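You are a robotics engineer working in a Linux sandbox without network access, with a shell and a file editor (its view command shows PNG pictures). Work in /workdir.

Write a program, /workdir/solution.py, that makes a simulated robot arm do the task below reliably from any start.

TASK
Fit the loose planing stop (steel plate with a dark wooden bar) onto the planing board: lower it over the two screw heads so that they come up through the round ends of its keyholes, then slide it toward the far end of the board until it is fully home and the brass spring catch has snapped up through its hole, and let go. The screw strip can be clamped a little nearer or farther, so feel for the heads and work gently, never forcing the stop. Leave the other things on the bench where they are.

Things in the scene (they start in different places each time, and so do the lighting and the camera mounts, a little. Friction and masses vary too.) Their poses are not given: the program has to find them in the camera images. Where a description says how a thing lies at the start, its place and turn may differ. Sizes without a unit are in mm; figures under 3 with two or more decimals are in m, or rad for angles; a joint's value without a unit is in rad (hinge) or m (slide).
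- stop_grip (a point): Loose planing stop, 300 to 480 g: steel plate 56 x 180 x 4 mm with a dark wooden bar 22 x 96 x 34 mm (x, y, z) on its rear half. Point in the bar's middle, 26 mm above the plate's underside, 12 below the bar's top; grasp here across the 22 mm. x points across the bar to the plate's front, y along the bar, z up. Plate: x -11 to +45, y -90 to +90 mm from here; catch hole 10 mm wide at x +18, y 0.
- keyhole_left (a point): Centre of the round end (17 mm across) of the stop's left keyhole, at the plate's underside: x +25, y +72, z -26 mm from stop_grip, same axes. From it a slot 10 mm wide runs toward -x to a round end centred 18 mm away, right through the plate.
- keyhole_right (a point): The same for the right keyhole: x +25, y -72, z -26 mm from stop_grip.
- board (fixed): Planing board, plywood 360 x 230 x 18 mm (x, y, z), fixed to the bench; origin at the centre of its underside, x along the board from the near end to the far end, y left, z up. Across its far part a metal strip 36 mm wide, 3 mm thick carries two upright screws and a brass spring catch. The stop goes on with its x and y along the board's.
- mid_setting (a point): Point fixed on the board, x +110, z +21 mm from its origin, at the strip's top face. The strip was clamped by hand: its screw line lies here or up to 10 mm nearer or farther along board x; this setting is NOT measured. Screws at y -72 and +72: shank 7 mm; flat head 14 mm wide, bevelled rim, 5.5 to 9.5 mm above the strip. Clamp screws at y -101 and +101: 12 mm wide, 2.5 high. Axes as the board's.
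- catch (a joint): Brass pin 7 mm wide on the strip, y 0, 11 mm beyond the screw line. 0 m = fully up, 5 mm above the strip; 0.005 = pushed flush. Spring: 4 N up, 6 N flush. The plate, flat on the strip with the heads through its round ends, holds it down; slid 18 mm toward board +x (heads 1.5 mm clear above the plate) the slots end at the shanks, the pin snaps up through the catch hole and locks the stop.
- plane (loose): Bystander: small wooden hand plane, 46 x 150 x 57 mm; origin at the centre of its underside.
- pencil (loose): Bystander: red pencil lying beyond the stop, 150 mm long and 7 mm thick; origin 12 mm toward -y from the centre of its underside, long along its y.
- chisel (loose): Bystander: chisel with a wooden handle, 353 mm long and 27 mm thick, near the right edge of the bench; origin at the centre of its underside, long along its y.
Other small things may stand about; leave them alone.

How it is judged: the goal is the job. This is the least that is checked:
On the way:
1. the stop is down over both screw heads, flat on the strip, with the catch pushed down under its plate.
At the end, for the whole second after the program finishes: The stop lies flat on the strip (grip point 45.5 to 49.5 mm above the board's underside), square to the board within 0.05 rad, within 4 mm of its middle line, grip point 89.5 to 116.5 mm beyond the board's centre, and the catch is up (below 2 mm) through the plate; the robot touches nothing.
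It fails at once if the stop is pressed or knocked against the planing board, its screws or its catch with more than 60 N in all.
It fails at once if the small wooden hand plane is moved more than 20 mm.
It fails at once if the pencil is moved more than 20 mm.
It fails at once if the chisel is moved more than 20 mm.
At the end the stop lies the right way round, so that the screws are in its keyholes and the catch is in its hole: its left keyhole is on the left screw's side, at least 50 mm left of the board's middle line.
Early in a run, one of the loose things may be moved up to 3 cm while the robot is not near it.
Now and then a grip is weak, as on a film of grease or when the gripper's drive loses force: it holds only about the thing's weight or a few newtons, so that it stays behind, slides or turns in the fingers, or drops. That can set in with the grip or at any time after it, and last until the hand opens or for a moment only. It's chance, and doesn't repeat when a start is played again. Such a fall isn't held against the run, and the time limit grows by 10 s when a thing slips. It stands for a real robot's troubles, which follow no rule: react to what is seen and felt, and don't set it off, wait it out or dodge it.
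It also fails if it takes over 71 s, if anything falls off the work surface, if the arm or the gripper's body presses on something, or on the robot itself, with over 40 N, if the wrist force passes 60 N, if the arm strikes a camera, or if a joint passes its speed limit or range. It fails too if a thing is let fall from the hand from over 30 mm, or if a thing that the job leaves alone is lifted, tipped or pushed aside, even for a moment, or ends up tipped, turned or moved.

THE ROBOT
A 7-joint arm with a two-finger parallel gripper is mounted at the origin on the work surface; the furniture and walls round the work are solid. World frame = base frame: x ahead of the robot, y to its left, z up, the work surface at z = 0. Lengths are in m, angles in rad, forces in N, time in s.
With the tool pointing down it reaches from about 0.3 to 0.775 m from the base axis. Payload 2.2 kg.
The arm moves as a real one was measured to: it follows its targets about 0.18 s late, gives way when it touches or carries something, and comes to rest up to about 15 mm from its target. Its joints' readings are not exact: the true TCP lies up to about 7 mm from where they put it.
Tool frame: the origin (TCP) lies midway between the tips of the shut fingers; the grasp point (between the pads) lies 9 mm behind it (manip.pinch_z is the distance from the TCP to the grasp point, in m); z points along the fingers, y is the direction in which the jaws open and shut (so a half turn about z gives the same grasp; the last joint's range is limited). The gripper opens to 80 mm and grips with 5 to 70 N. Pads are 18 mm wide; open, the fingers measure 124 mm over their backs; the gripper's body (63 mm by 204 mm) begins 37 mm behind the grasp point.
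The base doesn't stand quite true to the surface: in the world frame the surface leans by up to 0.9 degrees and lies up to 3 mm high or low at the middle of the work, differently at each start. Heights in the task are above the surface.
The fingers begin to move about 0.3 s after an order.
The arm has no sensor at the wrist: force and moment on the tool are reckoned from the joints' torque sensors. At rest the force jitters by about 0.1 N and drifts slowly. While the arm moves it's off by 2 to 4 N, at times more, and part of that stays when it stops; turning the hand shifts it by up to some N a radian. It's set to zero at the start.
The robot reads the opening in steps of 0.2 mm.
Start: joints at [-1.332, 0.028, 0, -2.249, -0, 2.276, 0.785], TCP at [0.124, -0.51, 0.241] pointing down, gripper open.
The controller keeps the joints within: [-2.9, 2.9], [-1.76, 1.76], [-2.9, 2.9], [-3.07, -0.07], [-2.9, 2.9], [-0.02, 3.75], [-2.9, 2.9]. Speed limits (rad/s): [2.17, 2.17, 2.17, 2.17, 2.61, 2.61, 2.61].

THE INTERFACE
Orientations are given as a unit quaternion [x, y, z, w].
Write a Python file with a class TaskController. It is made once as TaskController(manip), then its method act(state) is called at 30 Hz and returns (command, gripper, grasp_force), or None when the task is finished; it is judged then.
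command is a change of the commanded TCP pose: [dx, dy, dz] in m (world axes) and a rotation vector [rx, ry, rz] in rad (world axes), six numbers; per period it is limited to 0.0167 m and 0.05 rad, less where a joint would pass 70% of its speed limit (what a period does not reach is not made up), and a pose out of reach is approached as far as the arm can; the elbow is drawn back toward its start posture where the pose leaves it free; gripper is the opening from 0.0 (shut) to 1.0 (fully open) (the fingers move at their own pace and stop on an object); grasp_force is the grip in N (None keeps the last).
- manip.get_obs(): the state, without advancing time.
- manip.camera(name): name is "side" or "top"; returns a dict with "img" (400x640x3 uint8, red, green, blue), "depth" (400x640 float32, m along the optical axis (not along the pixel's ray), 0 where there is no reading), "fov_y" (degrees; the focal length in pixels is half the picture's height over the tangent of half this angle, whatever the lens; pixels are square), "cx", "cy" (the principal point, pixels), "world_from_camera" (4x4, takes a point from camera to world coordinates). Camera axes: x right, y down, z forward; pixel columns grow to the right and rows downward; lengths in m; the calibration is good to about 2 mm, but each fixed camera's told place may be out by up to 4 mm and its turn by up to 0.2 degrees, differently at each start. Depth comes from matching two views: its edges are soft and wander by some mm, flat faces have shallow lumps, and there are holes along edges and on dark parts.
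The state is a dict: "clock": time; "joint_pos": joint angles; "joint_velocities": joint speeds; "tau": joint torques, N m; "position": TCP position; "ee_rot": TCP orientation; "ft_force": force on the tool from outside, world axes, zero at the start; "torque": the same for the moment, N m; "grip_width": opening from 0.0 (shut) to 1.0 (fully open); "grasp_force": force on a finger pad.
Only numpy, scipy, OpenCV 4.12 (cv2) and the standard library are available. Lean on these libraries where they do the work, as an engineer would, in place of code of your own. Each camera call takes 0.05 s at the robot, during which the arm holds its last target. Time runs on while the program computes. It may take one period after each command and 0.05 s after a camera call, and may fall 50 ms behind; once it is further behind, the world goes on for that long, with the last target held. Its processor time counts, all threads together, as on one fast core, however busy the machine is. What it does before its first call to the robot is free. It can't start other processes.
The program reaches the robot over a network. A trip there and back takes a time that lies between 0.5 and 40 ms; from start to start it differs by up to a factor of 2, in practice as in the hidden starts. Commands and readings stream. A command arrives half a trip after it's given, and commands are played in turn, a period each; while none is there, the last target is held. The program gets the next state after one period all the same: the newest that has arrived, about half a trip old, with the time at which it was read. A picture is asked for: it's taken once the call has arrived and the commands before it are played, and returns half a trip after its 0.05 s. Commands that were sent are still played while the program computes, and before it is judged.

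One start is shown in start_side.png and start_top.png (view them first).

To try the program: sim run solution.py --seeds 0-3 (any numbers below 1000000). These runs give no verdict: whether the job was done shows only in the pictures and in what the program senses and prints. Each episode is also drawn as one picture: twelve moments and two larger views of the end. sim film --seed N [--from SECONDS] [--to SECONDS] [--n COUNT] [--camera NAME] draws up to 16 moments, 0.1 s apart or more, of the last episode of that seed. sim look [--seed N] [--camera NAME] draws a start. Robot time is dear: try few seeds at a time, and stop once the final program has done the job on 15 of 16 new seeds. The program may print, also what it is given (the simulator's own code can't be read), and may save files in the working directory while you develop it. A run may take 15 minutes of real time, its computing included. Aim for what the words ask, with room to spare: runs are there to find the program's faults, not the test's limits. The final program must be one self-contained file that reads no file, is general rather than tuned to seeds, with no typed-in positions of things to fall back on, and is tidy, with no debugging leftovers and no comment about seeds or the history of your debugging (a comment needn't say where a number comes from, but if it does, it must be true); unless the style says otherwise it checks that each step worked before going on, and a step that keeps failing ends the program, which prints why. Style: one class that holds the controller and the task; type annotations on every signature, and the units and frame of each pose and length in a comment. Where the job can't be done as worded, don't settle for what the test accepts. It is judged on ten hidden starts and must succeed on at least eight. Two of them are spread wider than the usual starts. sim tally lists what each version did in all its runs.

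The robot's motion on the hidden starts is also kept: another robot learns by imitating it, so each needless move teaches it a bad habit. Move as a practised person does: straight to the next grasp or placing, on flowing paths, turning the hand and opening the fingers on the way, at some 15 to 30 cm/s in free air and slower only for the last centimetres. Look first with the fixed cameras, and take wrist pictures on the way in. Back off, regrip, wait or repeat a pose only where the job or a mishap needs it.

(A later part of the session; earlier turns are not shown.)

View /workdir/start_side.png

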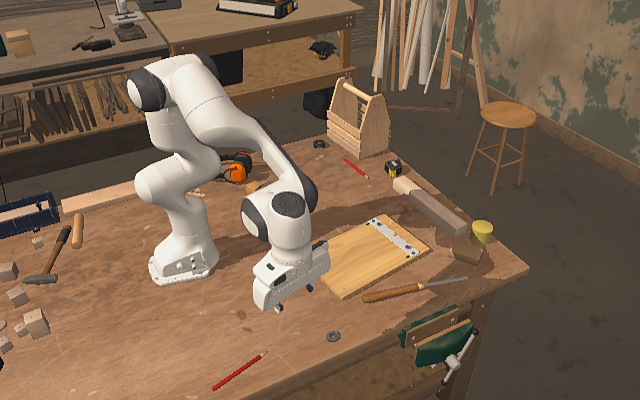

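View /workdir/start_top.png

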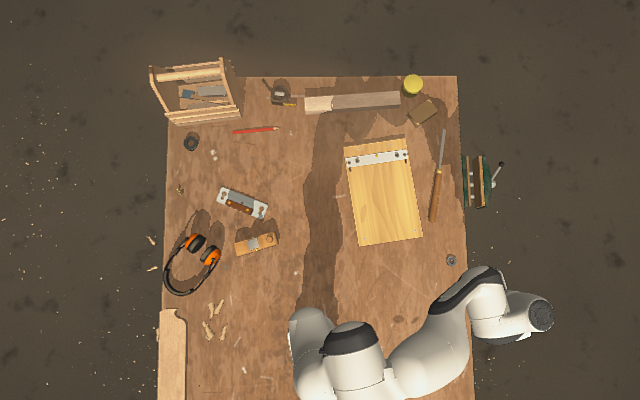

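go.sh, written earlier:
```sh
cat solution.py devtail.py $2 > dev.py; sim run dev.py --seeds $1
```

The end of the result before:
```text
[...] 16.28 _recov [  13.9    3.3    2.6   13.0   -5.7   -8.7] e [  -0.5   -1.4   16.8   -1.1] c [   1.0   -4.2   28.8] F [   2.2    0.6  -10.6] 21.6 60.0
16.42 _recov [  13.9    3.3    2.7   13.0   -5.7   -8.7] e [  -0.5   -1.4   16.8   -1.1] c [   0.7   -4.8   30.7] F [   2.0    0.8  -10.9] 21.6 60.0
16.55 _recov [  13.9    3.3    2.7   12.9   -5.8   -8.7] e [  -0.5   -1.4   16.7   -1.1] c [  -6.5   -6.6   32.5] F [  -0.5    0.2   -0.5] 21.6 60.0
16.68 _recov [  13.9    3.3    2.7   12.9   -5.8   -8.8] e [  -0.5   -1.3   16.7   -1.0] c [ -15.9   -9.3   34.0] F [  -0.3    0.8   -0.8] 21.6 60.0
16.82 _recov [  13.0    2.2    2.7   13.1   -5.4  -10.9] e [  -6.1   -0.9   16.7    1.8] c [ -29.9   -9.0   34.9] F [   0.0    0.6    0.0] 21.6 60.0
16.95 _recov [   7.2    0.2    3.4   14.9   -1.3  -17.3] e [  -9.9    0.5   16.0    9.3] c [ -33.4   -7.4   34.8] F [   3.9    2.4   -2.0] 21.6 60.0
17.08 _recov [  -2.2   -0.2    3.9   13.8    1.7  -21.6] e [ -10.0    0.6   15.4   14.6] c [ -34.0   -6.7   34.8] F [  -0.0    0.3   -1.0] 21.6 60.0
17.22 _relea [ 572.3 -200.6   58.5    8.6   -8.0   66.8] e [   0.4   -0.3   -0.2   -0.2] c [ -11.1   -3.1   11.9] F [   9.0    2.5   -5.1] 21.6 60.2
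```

```bash
cd /workdir && cat -n solution.py
```

```bash
cd /workdir && cat go.sh devtail.py l.py ed.py; sim tally | tail -30
```

```text
     1	"""Fit the keyhole planing stop onto the planing board.
     2	
     3	The top camera finds the stop and the screw strip. The arm hides both from it once it is near, so the side camera
     4	checks the stop before the grasp and measures where it sits in the hand. The plate is then set on the screw heads
     5	just short of the keyholes, drawn forward until it drops, slid home, and tugged to prove that the catch holds.
     6	
     7	Units are m, rad, N and s unless a comment says otherwise. A "frame" is a 4x4 pose; "coords" are the same pose as
     8	[x, y, z, roll, pitch, yaw]. Both are in the world frame unless a comment says otherwise. The frames are:
     9	  hand   origin at the grasp point, x along the jaws' travel, z up when the fingers point down
    10	  stop   origin on the plate's top face under the middle of the bar, x to the plate's front, y along the bar
    11	  strip  origin on the strip's top face midway between the screws, axes as the board's
    12	"""
    13	from __future__ import annotations
    14	
    15	from collections import deque
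    16	from collections.abc import Callable, Generator, Sequence
    17	from typing import Any
    18	
    19	import cv2
    20	import numpy as np
    21	from scipy import ndimage, optimize
    22	from scipy.interpolate import BPoly
    23	from scipy.spatial.transform import Rotation
    24	
    25	cv2.setNumThreads(1)
    26	
    27	Array = np.ndarray
    28	View = dict[str, Array]
    29	Outline = Callable[[Array, Array], Array]  # signed distance (m, negative inside) of x, y (m, part's frame)
    30	Steps = Generator[None, None, Any]  # yields once per control period
    31	
    32	PLATE_T = 0.004  # m, thickness of the stop's plate
    33	KEYHOLE_X = 0.025  # m, stop frame: centres of the keyholes' round ends
    34	SCREW_Y = 0.072  # m, stop and strip frames: keyholes and screws, to either side
    35	GRASP_Z = 0.025  # m, stop frame: high on the bar, so that the gripper's body clears the hand plane
    36	STRIP_T = 0.003  # m, thickness of the strip
    37	STRIP_Z = 0.021  # m, the strip's top above the bench
    38	HEAD_Z = 0.0095  # m, strip frame: tops of the screw heads
    39	SLIDE = 0.018  # m, along strip x: from the round ends to home
    40	PARKING_X = -0.075  # m, strip frame: keyhole line when the stop lies on bare board behind the strip
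    41	
    42	DT = 1 / 30  # s, control period
    43	ARM_LAG = 0.2  # s, by which the arm trails its goal
    44	FRICTION_LEAD = np.array([0.003, 0.002, 0.002, 0, 0, 0.01])  # m, rad, world: command that joint friction absorbs
    45	FULL_OPENING = 0.08  # m, between the pads
    46	FINGER_ROOM = 0.038  # m, kept free behind a pad: the finger's 22 mm and the errors of arm and camera
    47	GRIP_FORCE = 60.0  # N
    48	LIGHT_PRESS = 7.0  # N, down, while feeling for the heads
    49	FIRM_PRESS = 15.0  # N, down, enough to push the catch flush
    50	MAX_TRIES = 6
    51	MIN_SCORE, SURE_SCORE = 0.25, 0.65  # of a template match, see search
    52	MAX_MISFIT = 0.27  # of a fit, see refine
    53	TOOL_IN_HAND = Rotation.from_euler("ZX", [np.pi / 2, np.pi])
    54	
    55	# Parts are drawn on a sheet of 1 mm cells in their own x-y plane: rows run along x, columns along y.
    56	SHEET_HALF = 135  # cells
    57	SHEET_X, SHEET_Y = np.mgrid[-SHEET_HALF:SHEET_HALF + 1, -SHEET_HALF:SHEET_HALF + 1].astype(np.float32) * 1e-3  # m
    58	PLANE_FROM_SHEET = np.array([[0, 1, -SHEET_HALF], [1, 0, -SHEET_HALF], [0, 0, 1e3]]) * 1e-3
    59	
    60	
    61	# ---------------------------------------------------------------------------------------------------- geometry
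    62	
    63	def pose(x: float = 0.0, y: float = 0.0, z: float = 0.0,
    64	         roll: float = 0.0, pitch: float = 0.0, yaw: float = 0.0) -> Array:
    65	    """Frame from coords (m, rad)."""
    66	    frame = np.eye(4)
    67	    frame[:3, :3] = Rotation.from_euler("XYZ", [roll, pitch, yaw]).as_matrix()
    68	    frame[:3, 3] = x, y, z
    69	    return frame
    70	
    71	
    72	def coords(frame: Array) -> Array:
    73	    """Coords (m, rad) of a frame. Yaw wraps in the sector that the last joint cannot turn the hand through."""
    74	    out = np.r_[frame[:3, 3], Rotation.from_matrix(frame[:3, :3]).as_euler("XYZ")]
    75	    out[5] = (out[5] + 3.6) % (2 * np.pi) - 3.6
    76	    return out
    77	
    78	
    79	def raised(place: Array, height: float) -> Array:
    80	    """Coords moved up by height (m, world z)."""
    81	    return place + [0, 0, height, 0, 0, 0]
    82	
    83	
    84	def inside(frame: Array, points: Array) -> Array:
    85	    """World points (m, N x 3) expressed in frame."""
    86	    return (points - frame[:3, 3]) @ frame[:3, :3]
    87	
    88	
    89	def box(x: Array, y: Array, half_x: float, half_y: float, radius: float) -> Array:
    90	    """Signed distance (m) to a centred rectangle with rounded corners."""
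    91	    a, b = abs(x) - half_x + radius, abs(y) - half_y + radius
    92	    return np.hypot(np.maximum(a, 0), np.maximum(b, 0)) + np.minimum(np.maximum(a, b), 0) - radius
    93	
    94	
    95	def discs(at_x: float, at_y: float, radius: float) -> Outline:
    96	    """Outline of two discs at (at_x, +-at_y) (m, part's frame)."""
    97	    return lambda x, y: np.hypot(x - at_x, abs(y) - at_y) - radius
    98	
    99	
   100	def plate_outline(x: Array, y: Array) -> Array:
   101	    """The stop's plate with its keyholes and catch hole (m, stop frame)."""
   102	    slots = box(x - KEYHOLE_X + SLIDE / 2, abs(y) - SCREW_Y, SLIDE / 2 + 0.005, 0.005, 0.005)
   103	    holes = np.minimum.reduce([discs(KEYHOLE_X, SCREW_Y, 0.0085)(x, y), slots, discs(0.018, 0, 0.005)(x, y)])
   104	    return np.maximum(box(x - 0.017, y, 0.028, 0.09, 0.005), -holes)
   105	
   106	
   107	def strip_outline(x: Array, y: Array) -> Array:
   108	    """The strip (m, strip frame); its length and its offset from the screw line are measured from pictures."""
   109	    return box(x - 0.003, y, 0.018, 0.11, 0.001)
   110	
   111	
   112	def board_outline(x: Array, y: Array) -> Array:
   113	    """The board (m, strip frame), with the strip at its middle setting."""
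   114	    return box(x + 0.11, y, 0.18, 0.115, 0)
   115	
   116	
   117	# ------------------------------------------------------------------------------------------------------ vision
   118	
   119	def make_view(shot: dict[str, Any], shift: Array) -> View:
   120	    """Geometry and feature pictures of a shot, with the camera's told place corrected by shift (m, world)."""
   121	    rows, cols = shot["depth"].shape
   122	    focal = rows / 2 / np.tan(np.radians(shot["fov_y"]) / 2)  # px
   123	    lens = np.array([[focal, 0, shot["cx"]], [0, focal, shot["cy"]], [0, 0, 1]])
   124	    mount = pose(*shift) @ shot["world_from_camera"]
   125	    v, u = np.mgrid[:rows, :cols].astype(np.float32)
   126	    depth = np.where(shot["depth"] > 0, shot["depth"], np.float32("nan"))
   127	    points = cv2.transform(np.dstack([u * depth, v * depth, depth]),
   128	                           np.c_[mount[:3, :3] @ np.linalg.inv(lens), mount[:3, 3]])  # m, world
   129	    bench = (abs(points[..., 0] - 0.5) < 0.25) & (abs(points[..., 1]) < 0.45) & (abs(points[..., 2]) < 0.03)
   130	    red, _, blue = cv2.split(shot["img"].astype(np.float32))
   131	    ratio = blue / (red + 15)  # tells steel from wood, in light and in shadow
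   132	    return {"project": lens @ np.linalg.inv(mount)[:3], "eye": mount[:3, 3], "points": points, "bench": bench,
   133	            "steel": (ratio / np.median(ratio[bench]) - 1) / 0.85,  # about 0 on wood, 1 on steel
   134	            "dark": 1 - red / (cv2.morphologyEx(red, cv2.MORPH_CLOSE, np.ones((7, 7))) + 1)}  # small dark spots
   135	
   136	
   137	def fit_bench(view: View) -> Array:
   138	    """The bench's plane [a, b, c], with z = a x + b y + c (m, world)."""
   139	    points = view["points"][view["bench"]][::5].astype(float)
   140	    terms = np.c_[points[:, :2], np.ones(len(points))]
   141	    plane = optimize.least_squares(lambda c: terms @ c - points[:, 2], np.zeros(3), jac=lambda c: terms,
   142	                                   loss="arctan", f_scale=0.006).x
   143	    plane[2] -= 0.65 * (plane @ [0.5, 0, 1])  # the camera's height is less sure than the bench's nominal z = 0
   144	    return plane
   145	
   146	
   147	def without_stop(view: View, stop: Array) -> View:
   148	    """The view with the stop at that frame painted out, to serve as a background."""
   149	    corners = view["project"] @ stop @ [[-0.03, 0.06, 0.06, -0.03], [-0.11, -0.11, 0.11, 0.11],
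   150	                                        [0, 0, 0, 0], [1, 1, 1, 1]]  # m, stop frame
   151	    polygon = np.round(corners[:2] / corners[2]).T.astype(np.int32)
   152	    return view | {"steel": cv2.fillConvexPoly(view["steel"].copy(), polygon, 0)}
   153	
   154	
   155	def silhouette(outline: Outline, heights: Sequence[float], lean: Array) -> Array:
   156	    """Sheet covered by an outline standing at heights (m); lean is the parallax per unit of height."""
   157	    distance = np.minimum.reduce([outline(SHEET_X - h * lean[0], SHEET_Y - h * lean[1]) for h in heights])
   158	    return np.clip(0.5 - distance * 1e3, 0, 1).astype(np.float32)
   159	
   160	
   161	def block(half_x: float, half_y: float, heights: Sequence[float], lean: Array) -> Array:
   162	    """Sheet cells hidden by a centred block between two heights (m, part's frame)."""
   163	    corners = np.array([[x, y] + h * lean for x in (-half_x, half_x) for y in (-half_y, half_y) for h in heights])
   164	    hull = cv2.convexHull(np.round(corners[:, ::-1] * 1e3 + SHEET_HALF).astype(np.int32))
   165	    return cv2.fillConvexPoly(np.zeros(SHEET_X.shape, np.uint8), hull, 1) > 0
   166	
   167	
   168	def surround(cover: Array) -> Array:
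   169	    """A sheet's cover grown by 9 mm."""
   170	    return cv2.dilate(cover, np.ones((19, 19)))
   171	
   172	
   173	def draw(part: str, view: View, frame: Array) -> dict[str, tuple[Array, Array]]:
   174	    """How a "strip", "stop" or "held stop" at frame looks: for each feature, its cover and the cells to trust."""
   175	    ray = -inside(frame, view["eye"])
   176	    lean = (ray[:2] / -ray[2]).astype(np.float32)
   177	    if part == "strip":
   178	        steel = silhouette(strip_outline, (0, -STRIP_T), lean)
   179	        catch = silhouette(discs(0.011, 0, 0.0035), (0, 0.0025, 0.005), lean)
   180	        screws = np.maximum.reduce([silhouette(discs(0, SCREW_Y, 0.007), (0.0055, 0.0085), lean),  # heads
   181	                                    silhouette(discs(0, SCREW_Y, 0.0035), (0, 0.003), lean),  # shanks
   182	                                    silhouette(discs(0, 0.101, 0.006), (0, 0.0025), lean)])  # clamp screws
   183	        return {"steel": (steel * (1 - catch), surround(steel) > 0),
   184	                "dark": (screws, (surround(screws) > 0) & (strip_outline(SHEET_X, SHEET_Y) < -0.003))}
   185	    steel = silhouette(plate_outline, (0, -PLATE_T), lean)
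   186	    steel[block(0.011, 0.048, (0, 0.034), lean)] = 0  # the bar
   187	    trusted = (surround(steel) > 0) & ~block(0.015, 0.052, (0, 0.034), lean)
   188	    if part == "held stop":
   189	        trusted &= ~block(0.036, 0.038, (0.012, 0.07), lean)  # the fingers
   190	    return {"steel": (steel, trusted)}
   191	
   192	
   193	def hidden(view: View, height: float) -> Array:
   194	    """Pixels where something, mostly the arm, stands well above a part at height (m, world z)."""
   195	    return cv2.dilate((view["points"][..., 2] > height + 0.048).astype(np.uint8), np.ones((5, 5))) > 0
   196	
   197	
   198	def search(part: str, view: View, guess: Array, reach: tuple[float, float], turn: float,
   199	           background: View | None = None) -> tuple[Array, float]:
   200	    """Best template match in the plane of guess, within +-reach (m, along its x and y) and +-turn (rad).
   201	
   202	    Returns the frame and a score: about 0.8 for a part in full view, about 0 for bare wood.
   203	    """
   204	    cell, half = 0.003, SHEET_HALF // 3  # m; cells
   205	    n = np.round(np.array(reach) / cell).astype(int) + half
   206	    to_picture = view["project"] @ guess[:, [0, 1, 3]] @ [[0, cell, -n[0] * cell], [cell, 0, -n[1] * cell], [0, 0, 1]]
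   207	    votes = np.where(hidden(view, guess[2, 3]), 0, np.clip(4 * view["steel"] - 2, -1, 1))
   208	    if background:
   209	        votes[(background["steel"] > 0.5) & (votes > 0)] = 0
   210	    plan = cv2.warpPerspective(votes, to_picture, (2 * n[1] + 1, 2 * n[0] + 1),
   211	                               flags=cv2.INTER_LINEAR | cv2.WARP_INVERSE_MAP)
   212	    cover = draw(part, view, guess)["steel"][0]
   213	    rim = surround(cover) - cover
   214	    size = (2 * half + 1,) * 2
   215	    template = 4.5 * cv2.resize(cover / cover.sum() - rim / rim.sum(), size, interpolation=cv2.INTER_AREA)
   216	    matches = []
   217	    for yaw in np.linspace(-turn, turn, 2 * round(turn / 0.08) + 1):
   218	        turned = cv2.warpAffine(template, cv2.getRotationMatrix2D((half, half), np.degrees(yaw), 1), size)
   219	        _, score, _, (col, row) = cv2.minMaxLoc(cv2.matchTemplate(plan, turned, cv2.TM_CCORR))
   220	        matches.append((score, (row + half - n[0]) * cell, (col + half - n[1]) * cell, yaw))
   221	    score, x, y, yaw = max(matches)
   222	    return guess @ pose(x, y, yaw=yaw), score
   223	
   224	
   225	def refine(part: str, view: View, guess: Array, background: View | None = None,
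   226	           yaw_known: bool = False) -> tuple[Array, float]:
   227	    """Sub-pixel fit of a part in the plane of guess. Returns the frame and the misfit as a share of the contrast.
   228	
   229	    With yaw_known, the yaw of guess counts as evidence too.
   230	    """
   231	    to_picture = view["project"] @ guess[:, [0, 1, 3]]
   232	    to_plane = np.linalg.inv(to_picture)
   233	    footprint = to_plane[:2, :2] * to_picture[2, 2] * 1e3 * 0.38  # mm, part's frame: a pixel's blur
   234	    offsets = np.mgrid[-7:8, -7:8]
   235	    blur = np.exp(-0.5 * np.einsum("iab,ij,jab->ab", offsets, np.linalg.inv(footprint @ footprint.T), offsets))
   236	    visible = ~hidden(view, guess[2, 3])
   237	    layers = []
   238	    for feature, (cover, trusted) in draw(part, view, guess).items():
   239	        used = cv2.warpPerspective(trusted.astype(np.uint8), to_picture @ PLANE_FROM_SHEET, visible.shape[::-1],
   240	                                   flags=cv2.INTER_NEAREST)
   241	        v, u = np.nonzero((used > 0) & visible)
   242	        spots = to_plane @ [u, v, np.ones_like(u)]
   243	        layers.append((cv2.filter2D(cover, -1, blur / blur.sum()), spots[:2] / spots[2] * 1e3, view[feature][v, u],
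   244	                       background[feature][v, u] if background else 0.0))
   245	    if len(layers[0][2]) < 60:
   246	        return guess, np.inf
   247	
   248	    def residuals(p: Array) -> Array:
   249	        """p holds x, y (mm) and yaw (0.01 rad) from guess, then each feature's level on and off the part."""
< truncated lines 250-608 >
...         raise RuntimeError("the plate touched nothing")
   609	        self.tracked[3] = 0  # let it roll onto both supports
   610	
   611	    def _settle(self) -> Steps:
   612	        """Press a regripped plate, which has the heads through it, onto the strip."""
   613	        yield from self._touch()
   614	        self.press = FIRM_PRESS
   615	        yield from self._wait(1.2, lambda: self._bears(0.75 * FIRM_PRESS))
   616	
   617	    def _release(self) -> Steps:
   618	        self.gripping = False
   619	        self._relax()
   620	        self.opening = 0.037
   621	        if not (yield from self._wait(1.5, lambda: self._width() > 0.032)):
   622	            print("The fingers are slow to open.")
   623	        self._relax()
   624	
   625	    # ---- recovery
   626	
   627	    def _recover(self) -> Steps:
   628	        """Leave the stop either freshly gripped on its screws, or lying free at a known place."""
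   629	        yield from self._put_down()
   630	        if self.engaged:
   631	            x, y, _, _, _, yaw = self._keyholes()
   632	            self.held = pose(*self.held[:2, 3], -GRASP_Z, yaw=coords(self.held)[5])
   633	            yield from self._glide([self._hand_for(x, y, 0, yaw)], 0.05)
   634	            yield from self._wait(0.3)
   635	            self.tracked[:] = 0
   636	            yield from self._close()
   637	            self._relax()
   638	            yield from self._settle()
   639	            return
   640	        found = self._check_stop(self._look("side"))
   641	        if found and self._straddling():
   642	            return
   643	        clear = self.stop[2, 3] + 0.06 if found else 0.12  # m, world z of the hand
   644	        yield from self._glide([raised(self.goal, max(0.0, clear - self.goal[2]))], 0.2, 0.0 if found else 0.1)
   645	        if not found:
   646	            yield from self._find_again()
   647	
   648	    def _put_down(self) -> Steps:
   649	        """If the stop is in the hand and off its screws, set it on a flat place. Then open the fingers."""
   650	        self.gripping = False
   651	        if self.opening == 0.0 and not self.engaged:
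   652	            place = coords(self.stop @ np.linalg.inv(self.held))  # where it was picked up
   653	            distance = np.linalg.norm((place - self.now)[:2])
   654	            if distance > 0.03 and self._holds_bar() and (yield from self._rise_off_screws()):
   655	                place = self._hand_for(PARKING_X, 0, -STRIP_T)
   656	                over = raised(place, max(self.goal[2] - place[2], 0.02))
   657	                speed = 0.2 if np.linalg.norm((over - self.now)[:2]) > 0.12 else 0.07  # m/s
   658	                self._tare()
   659	                yield from self._glide([over], speed, 0.03, until=self._met_or_lost)
   660	            if np.linalg.norm((place - self.goal)[:2]) < 0.03 and self._holds_bar():
   661	                self._tare()
   662	                yield from self._glide([raised(place, -0.002)], 0.06, until=self._met_or_lost)
   663	                yield from self._wait(0.4, self._met_or_lost)
   664	            self.stop = self._rest(pose(*self.now) @ self.held)
   665	        yield from self._release()
   666	
   667	    def _met_or_lost(self) -> bool:
   668	        return np.linalg.norm(self._force()) > 10 or not self._holds_bar()
   669	
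   670	    def _find_again(self) -> Steps:
   671	        """Swing the arm out of the top camera's way and look for the stop around where it was lost."""
   672	        bearing = np.arctan2(self.stop[1, 3], self.stop[0, 3])  # rad, about the base
   673	        bearing += -0.8 if bearing > 0.1 else 0.8
   674	        yield from self._swing([np.array([0.48 * np.cos(bearing), 0.48 * np.sin(bearing), 0.22, 0, 0, self.goal[5]])])
   675	        yield from self._wait(0.2)
   676	        top, bare = self._look("top"), self.bare["top"]
   677	        stop, score = search("stop", top, self._level(self.stop, 0.015), (0.18, 0.18), np.pi, bare)
   678	        stop, _ = refine("stop", top, self._rest(stop), bare)
   679	        stop, misfit = refine("stop", top, self._rest(stop), bare)
   680	        if score < MIN_SCORE or misfit > MAX_MISFIT:
   681	            raise RuntimeError("the stop is not to be seen lying upright")
   682	        self.stop = self._rest(stop)
   683	
   684	    # ---- the scene
   685	
   686	    def _look(self, name: str) -> View:
   687	        shot = self.manip.camera(name)
   688	        self._sense(self.manip.get_obs())
   689	        return make_view(shot, self.side_shift if name == "side" else np.zeros(3))
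   690	
   691	    def _check_stop(self, side: View) -> bool:
   692	        """Whether the side camera shows the stop lying flat near self.stop, which is updated if it has moved."""
   693	        part = "held stop" if self._straddling() else "stop"
   694	        seen = locate(part, side, self._rest(self.stop), (0.06, 0.06), 0.4, self.bare.get("side"))
   695	        if seen is None or abs(self._rest(seen) - seen).max() > 0.002 or abs(seen[2, :2]).max() > 0.03:
   696	            return False
   697	        x, y, _, _, _, yaw = coords(np.linalg.inv(self.stop) @ seen)
   698	        if np.hypot(x, y) > 0.005 or abs(yaw) > 0.04:
   699	            self.stop = seen
   700	        return True
   701	
   702	    def _study_strip(self, side: View) -> None:
   703	        """Fit the strip in the camera that will also measure the held stop, so that their errors cancel."""
   704	        strip = locate("strip", side, self.strip, (0.024, 0.024), 0.0)
   705	        if strip is None:
   706	            raise RuntimeError("the side camera does not show the strip")
   707	        self.strip, _ = refine("strip", side, strip)
   708	        self.bare["side"] = without_stop(side, self.stop)
   709	
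   710	    def _level(self, frame: Array, height: float) -> Array:
   711	        """Frame with its x, y and yaw kept, laid parallel to the bench at height (m) above it."""
   712	        x, y, _, _, _, yaw = coords(frame)
   713	        return pose(x, y, self.bench @ [x, y, 1] + height, self.bench[1], -self.bench[0], yaw)
   714	
   715	    def _rest(self, frame: Array) -> Array:
   716	        """The stop frame as it would come to rest there: with its centre of mass lowest on bench, board and screws."""
   717	        flat = self._level(frame, PLATE_T)
   718	        x, y = np.mgrid[-0.01:0.045:0.004, -0.088:0.09:0.004].reshape(2, -1)  # m, stop frame
   719	        x, y = np.array([x, y])[:, plate_outline(x, y) < 0]
   720	        u, v, _ = inside(self.strip, np.c_[x, y] @ flat[:3, :2].T + flat[:3, 3]).T  # m, strip frame
   721	        ground = np.select([discs(0, SCREW_Y, 0.005)(u, v) < 0, strip_outline(u, v) < 0, board_outline(u, v) < 0],
   722	                           [STRIP_Z + HEAD_Z, STRIP_Z, STRIP_Z - STRIP_T])  # m, above the bench
   723	        z, slope_x, slope_y = optimize.linprog([1, 0.014, 0], -np.c_[np.ones_like(x), x, y], -ground,
   724	                                               bounds=(None, None)).x
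   725	        return flat @ pose(z=z, roll=np.arctan(slope_y), pitch=-np.arctan(slope_x))
   726	
   727	    def _keyholes(self) -> Array:
   728	        """Coords, in the strip frame, of the point on the held plate's underside midway between the round ends."""
   729	        return coords(np.linalg.inv(self.strip) @ pose(*self.now) @ self.held @ pose(KEYHOLE_X, 0, -PLATE_T))
   730	
   731	    def _hand_for(self, x: float, y: float, z: float, yaw: float = 0.0) -> Array:
   732	        """Hand coords that put that point at x, y, z (m) and yaw (rad) in the strip frame."""
   733	        return coords(self.strip @ pose(x, y, z, yaw=yaw) @ pose(-KEYHOLE_X, 0, PLATE_T) @ np.linalg.inv(self.held))
   734	
   735	    # ---- motion
   736	
   737	    def _wait(self, seconds: float, until: Callable[[], bool] = lambda: False) -> Steps:
   738	        """Hold the goal. Returns whether until came true."""
   739	        self.speed = 0.0
   740	        for _ in range(round(seconds / DT)):
   741	            if until():
   742	                return True
   743	            yield
   744	            self._watch_grip()
   745	        return until()
   746	
   747	    def _glide(self, way: Sequence[Array], speed: float, end_speed: float = 0.0,
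   748	               until: Callable[[], bool] = lambda: False) -> Steps:
   749	        """Lead the goal along a Bezier curve with way (hand coords) as its control points, at up to speed (m/s).
   750	
   751	        It flows on from a glide that ended moving. Returns whether until came true and cut it short.
   752	        """
   753	        knots = [self.goal.copy(), *way]
   754	        if self.speed > 0.02:
   755	            lead = min(0.3 * np.linalg.norm((way[-1] - self.goal)[:3]), 0.4 * self.speed)  # m
   756	            knots.insert(1, self.goal + self.heading * lead)
   757	        path = BPoly(np.array(knots)[:, None], [0, 1])(np.linspace(0, 1, 200))
   758	        legs = np.diff(path, axis=0)
   759	        lengths = np.maximum(np.linalg.norm(legs[:, :3], axis=1),
   760	                             0.22 * np.linalg.norm(legs[:, 3:], axis=1)) + 1e-9  # m; a rad counts as 0.22 m
   761	        stations = np.r_[0, np.cumsum(lengths)]
   762	        done = 0.0
   763	        while done < stations[-1]:
   764	            if until():
   765	                self.speed = 0.0
   766	                return True
   767	            left = stations[-1] - done
   768	            braking = min(np.sqrt(end_speed ** 2 + 2 * 0.35 * left), max(end_speed, 0.02) + 3.5 * left)
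   769	            self.speed = min(np.clip(speed, self.speed - 0.6 * DT, self.speed + 0.6 * DT), braking)
   770	            done += self.speed * DT
   771	            self.goal = np.array([np.interp(done, stations, column) for column in path.T])
   772	            leg = min(np.searchsorted(stations, done), len(legs)) - 1
   773	            self.heading = legs[leg] / lengths[leg]
   774	            yield
   775	            self._watch_grip()
   776	        self.speed = min(self.speed, end_speed)
   777	        return False
   778	
   779	    def _swing(self, way: Sequence[Array], end_speed: float = 0.0) -> Steps:
   780	        """Glide through free air, bowing the path outward to keep clear of the base."""
   781	        middle = (self.goal + way[0]) / 2
   782	        middle[:2] *= ((np.hypot(*self.goal[:2]) + np.hypot(*way[0][:2])) / 2 / np.hypot(*middle[:2]))
   783	        yield from self._glide([middle, *way], 0.3, end_speed)
   784	
   785	    def _rebase(self) -> None:
   786	        """Make the hand's present position its goal, and drop the sideways push that the servo has built up."""
   787	        for goal in (self.goal, *(moment["goal"] for moment in self.past)):
   788	            goal[:3] = self.now[:3]
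   789	        self.trim[:3] = self.slack[:3] = self.error[:3] = self.speed = 0.0
   790	
   791	    def _relax(self) -> None:
   792	        """Stop moving and pressing."""
   793	        self.press = None
   794	        self.tracked[:] = 1
   795	        self._rebase()
   796	        for goal in (self.goal, *(moment["goal"] for moment in self.past)):
   797	            goal[3:] = self.now[3:]
   798	
   799	    def _servo(self) -> Array:
   800	        """This period's command: the goal, plus friction lead and PID feedback on where the arm should be by now."""
   801	        unit = np.array([1, 1, 1, 4, 4, 4]) * 1e-3  # m, rad
   802	        error = self.tracked * np.clip(self._earlier("goal", ARM_LAG) - self.now, -8 * unit, 8 * unit)
   803	        damping = self.tracked * np.clip(0.05 * (error - self.error) / DT, -2 * unit, 2 * unit)
   804	        self.error = error
   805	        pace = np.linalg.norm((self.goal - self._earlier("goal", 0.4))[:3]) / 0.4  # m/s
   806	        gain = 3.5 / (1 + (pace / 0.05) ** 2)  # 1/s; at speed the error is mostly lag, not worth integrating
   807	        self.trim = np.clip(self.trim + gain * DT * np.clip(error, -4 * unit, 4 * unit), -16 * unit, 16 * unit)
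   808	        self.slack = np.clip(self.slack + 1.5 * (self.goal - self.past[-1]["goal"]), -FRICTION_LEAD, FRICTION_LEAD)
   809	        target = self.goal + self.trim + self.slack + 0.5 * error + damping
   810	        if self.press is not None:
   811	            rate = np.clip(0.006 * (self._force(2)[2] - self.press), -0.03, 0.04)  # m/s, up
   812	            target[2] = max(self.sent[2] + rate * DT, self.now[2] - 0.035)
   813	            self.goal[2] = self.now[2]
   814	        old, new = pose(*self.sent), pose(*target)
   815	        shift = ((new - old) @ [0, 0, -self.manip.pinch_z, 1])[:3]  # m, world: of the TCP
   816	        turn = Rotation.from_matrix(new[:3, :3] @ old[:3, :3].T).as_rotvec()  # rad, world
   817	        share = 1 / max(1, np.linalg.norm(shift) / 0.016, np.linalg.norm(turn) / 0.048)
   818	        self.sent += share * (target - self.sent)
   819	        return share * np.r_[shift, turn]
   820	
   821	    # ---- sensing
   822	
   823	    def _sense(self, state: dict[str, Any]) -> None:
   824	        hand = np.eye(4)
   825	        hand[:3, :3] = (Rotation.from_quat(state["ee_rot"]) * TOOL_IN_HAND.inv()).as_matrix()
   826	        hand[:3, 3] = state["position"] + hand[:3, 2] * self.manip.pinch_z
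   827	        self.state, self.now = state, coords(hand)
   828	        if not self.past:
   829	            self.goal, self.sent = self.now.copy(), self.now.copy()
   830	        self.past.append({"clock": state["clock"], "now": self.now, "goal": self.goal.copy(),
   831	                          "force": np.array(state["ft_force"])})
   832	
   833	    def _earlier(self, key: str, age: float) -> Array:
   834	        """The hand coords "now" or "goal" as they were age (s) ago."""
   835	        clocks = [moment["clock"] for moment in self.past]
   836	        values = np.array([moment[key] for moment in self.past])
   837	        return np.array([np.interp(clocks[-1] - age, clocks, column) for column in values.T])
   838	
   839	    def _stalled(self, axis: int) -> bool:
   840	        """Whether the hand has all but stopped along an axis of the strip frame."""
   841	        return abs((self.now - self._earlier("now", 0.13))[:3] @ self.strip[:3, axis]) < 0.0007
   842	
   843	    def _bears(self, force: float) -> bool:
   844	        """Whether the hand has come to rest on something that pushes it up with force (N)."""
   845	        return self._force()[2] > force and self._stalled(2)
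   846	
   847	    def _force(self, readings: int = 3) -> Array:
   848	        """Force on the hand (N, world) since the last tare, as the mean of the last readings."""
   849	        return np.mean([moment["force"] for moment in list(self.past)[-readings:]], axis=0) - self.tare
   850	
   851	    def _tare(self) -> None:
   852	        self.tare = self.tare + self._force(14)
```

```text
cat solution.py devtail.py $2 > dev.py; sim run dev.py --seeds $1

import pickle as _pk, inspect as _in
np.set_printoptions(precision=1,suppress=True,linewidth=200,floatmode='fixed')
def _f(a):
    if isinstance(a,np.ndarray) and a.shape==(4,4): return coords(a)*1e3
    if isinstance(a,(float,np.floating)): return round(float(a),3)
    return a
_Base=TaskController
_q=[]
def _wrapf(fn):
    def g(*a,**k):
        r=fn(*a,**k);_q.append('%s:%s %.2f'%(fn.__name__[0],a[0][:5],r[1]));return r
    return g
search=_wrapf(search);refine=_wrapf(refine)
class _M:
    def __init__(s,m,o): s.m=m;s.o=o;s.pinch_z=m.pinch_z;s.get_obs=m.get_obs
    def camera(s,n):
        c=s.m.camera(n);s.o.pics.append((n,c,s.m.get_obs(),s.o.tag));return c
class TaskController(_Base):
    def __init__(s,m):
        s.log=[];s.pics=[];s.tag='';s.notes=[];super().__init__(_M(m,s))
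    def note(s,n):
        s.tag=n;x=''
        if n in('_pick','_lift'):x=('stop',_f(s.stop),'op %.0f'%(s.opening*1e3))
        if n in('_carry','_hook_on','_feel_for_holes'):x=('held',_f(s.held))
        if n=='_carry':x+=('strip',_f(s.strip)[[0,1,5]],s.side_shift[:2]*1e3)
        s.notes.append((s.state['clock'],n,s.held.copy(),s.stop.copy()))
        print('%.2f'%s.state['clock'],n,s._keyholes()*1e3 if n not in('_pick','_lift','_carry') else '',*x,*_q);_q.clear()
    def _rebase(s):
        if s.engaged and s.tag=='_slide_home':print('      ',s._keyholes()*1e3,s._force())
        super()._rebase()
    def act(s,st):
        r=None
        try: r=super().act(st)
        finally:
            s.log.append(dict(st,tag=s.tag,now=s.now.copy(),goal=s.goal.copy(),lag=s._earlier('goal',ARM_LAG),sent=s.sent.copy(),w=s._keyholes()*1e3*(s.opening==0),F=s._force(1),op=s.opening))
            if r is None or s.state['clock']>69 and len(s.log)%30==0:
                n='%d'%(abs(s.pics[0][1]['world_from_camera'][0,3])*1e5);print('log',n)
                _pk.dump((s.log,s.pics,s.notes,{k:getattr(s,k,None) for k in('strip','held','bench','side_shift')}),open(f'/workdir/log/{n}.pkl','wb'))
        return r
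def _wrap(n):
    fn=getattr(_Base,n)
    def g(s,*a,**k):
        s.note(n);return (yield from fn(s,*a,**k))
    setattr(TaskController,n,g)
for _n in '_pick _lift _carry _hook_on _feel_for_holes _seat _slide_home _release _recover _find_again _settle'.split():_wrap(_n)
import pickle,sys,numpy as np
np.set_printoptions(precision=1,suppress=True,linewidth=220,floatmode='fixed',formatter={'float':lambda x:'%6.1f'%x})
L=pickle.load(open(f'log/{sys.argv[1]}.pkl','rb'))[0];a,b=map(float,sys.argv[3:5])
for l in L[::int(sys.argv[2])]:
    if a<=l['clock']<=b: print('%5.2f %-6s'%(l['clock'],l['tag'][:6]),(l['w'] if l['w'].any() else l['now']*1e3),'e',((l['lag']-l['now'])*1e3)[[0,1,2,5]],'c',((l['sent']-l['now'])*1e3)[:3],'F',l['F'],'%.1f %.1f'%(l['grip_width']*80,l['grasp_force']))
def sub(a,b,f='solution.py'):
    s=open(f).read();assert s.count(a)==1,(s.count(a),a);open(f,'w').write(s.replace(a,b))
versions 1-1: 8 runs
version 2, ex1.py: 2 runs, on seeds 0-1; peak wrist force 18 N, highest fall 0 mm, largest shift of a thing to be left alone 0 mm
version 3, dev.py: 2 runs, on seeds 0-1; peak wrist force 30 N, highest fall 0 mm, largest shift of a thing to be left alone 0 mm
version 4, dev.py: 4 runs, on seeds 0-3; peak wrist force 17 N, highest fall 0 mm, largest shift of a thing to be left alone 0 mm
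version 5, dev.py: 6 runs, on seeds 4-9; peak wrist force 25 N, highest fall 0 mm, largest shift of a thing to be left alone 0 mm
version 6, dev.py: 4 runs, on seeds 4-7; peak wrist force 33 N, highest fall 29 mm, largest shift of a thing to be left alone 0 mm
version 7, dev.py: 6 runs, on seeds 4-9; peak wrist force 20 N, highest fall 22 mm, largest shift of a thing to be left alone 0 mm
version 8, dev.py: 6 runs, on seeds 4-9; peak wrist force 52 N, highest fall 7 mm, largest shift of a thing to be left alone 1 mm
version 9, dev.py: 3 runs, on seeds 6-8; peak wrist force 22 N, highest fall 0 mm, largest shift of a thing to be left alone 1 mm
version 10, dev.py: 8 runs, on seeds 100-107; peak wrist force 19 N, highest fall 0 mm, largest shift of a thing to be left alone 0 mm
version 11, solution.py: 16 runs, on seeds 2000-2015; peak wrist force 18 N, highest fall 0 mm, largest shift of a thing to be left alone 5 mm
version 12, dev.py: 1 runs, on seeds 2009; peak wrist force 18 N, highest fall 0 mm, largest shift of a thing to be left alone 5 mm
version 13, dev.py: 3 runs, on seeds 7,2007,2009; peak wrist force 24 N, highest fall 2 mm, largest shift of a thing to be left alone 0 mm
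The program as it stands hasn't run.
```

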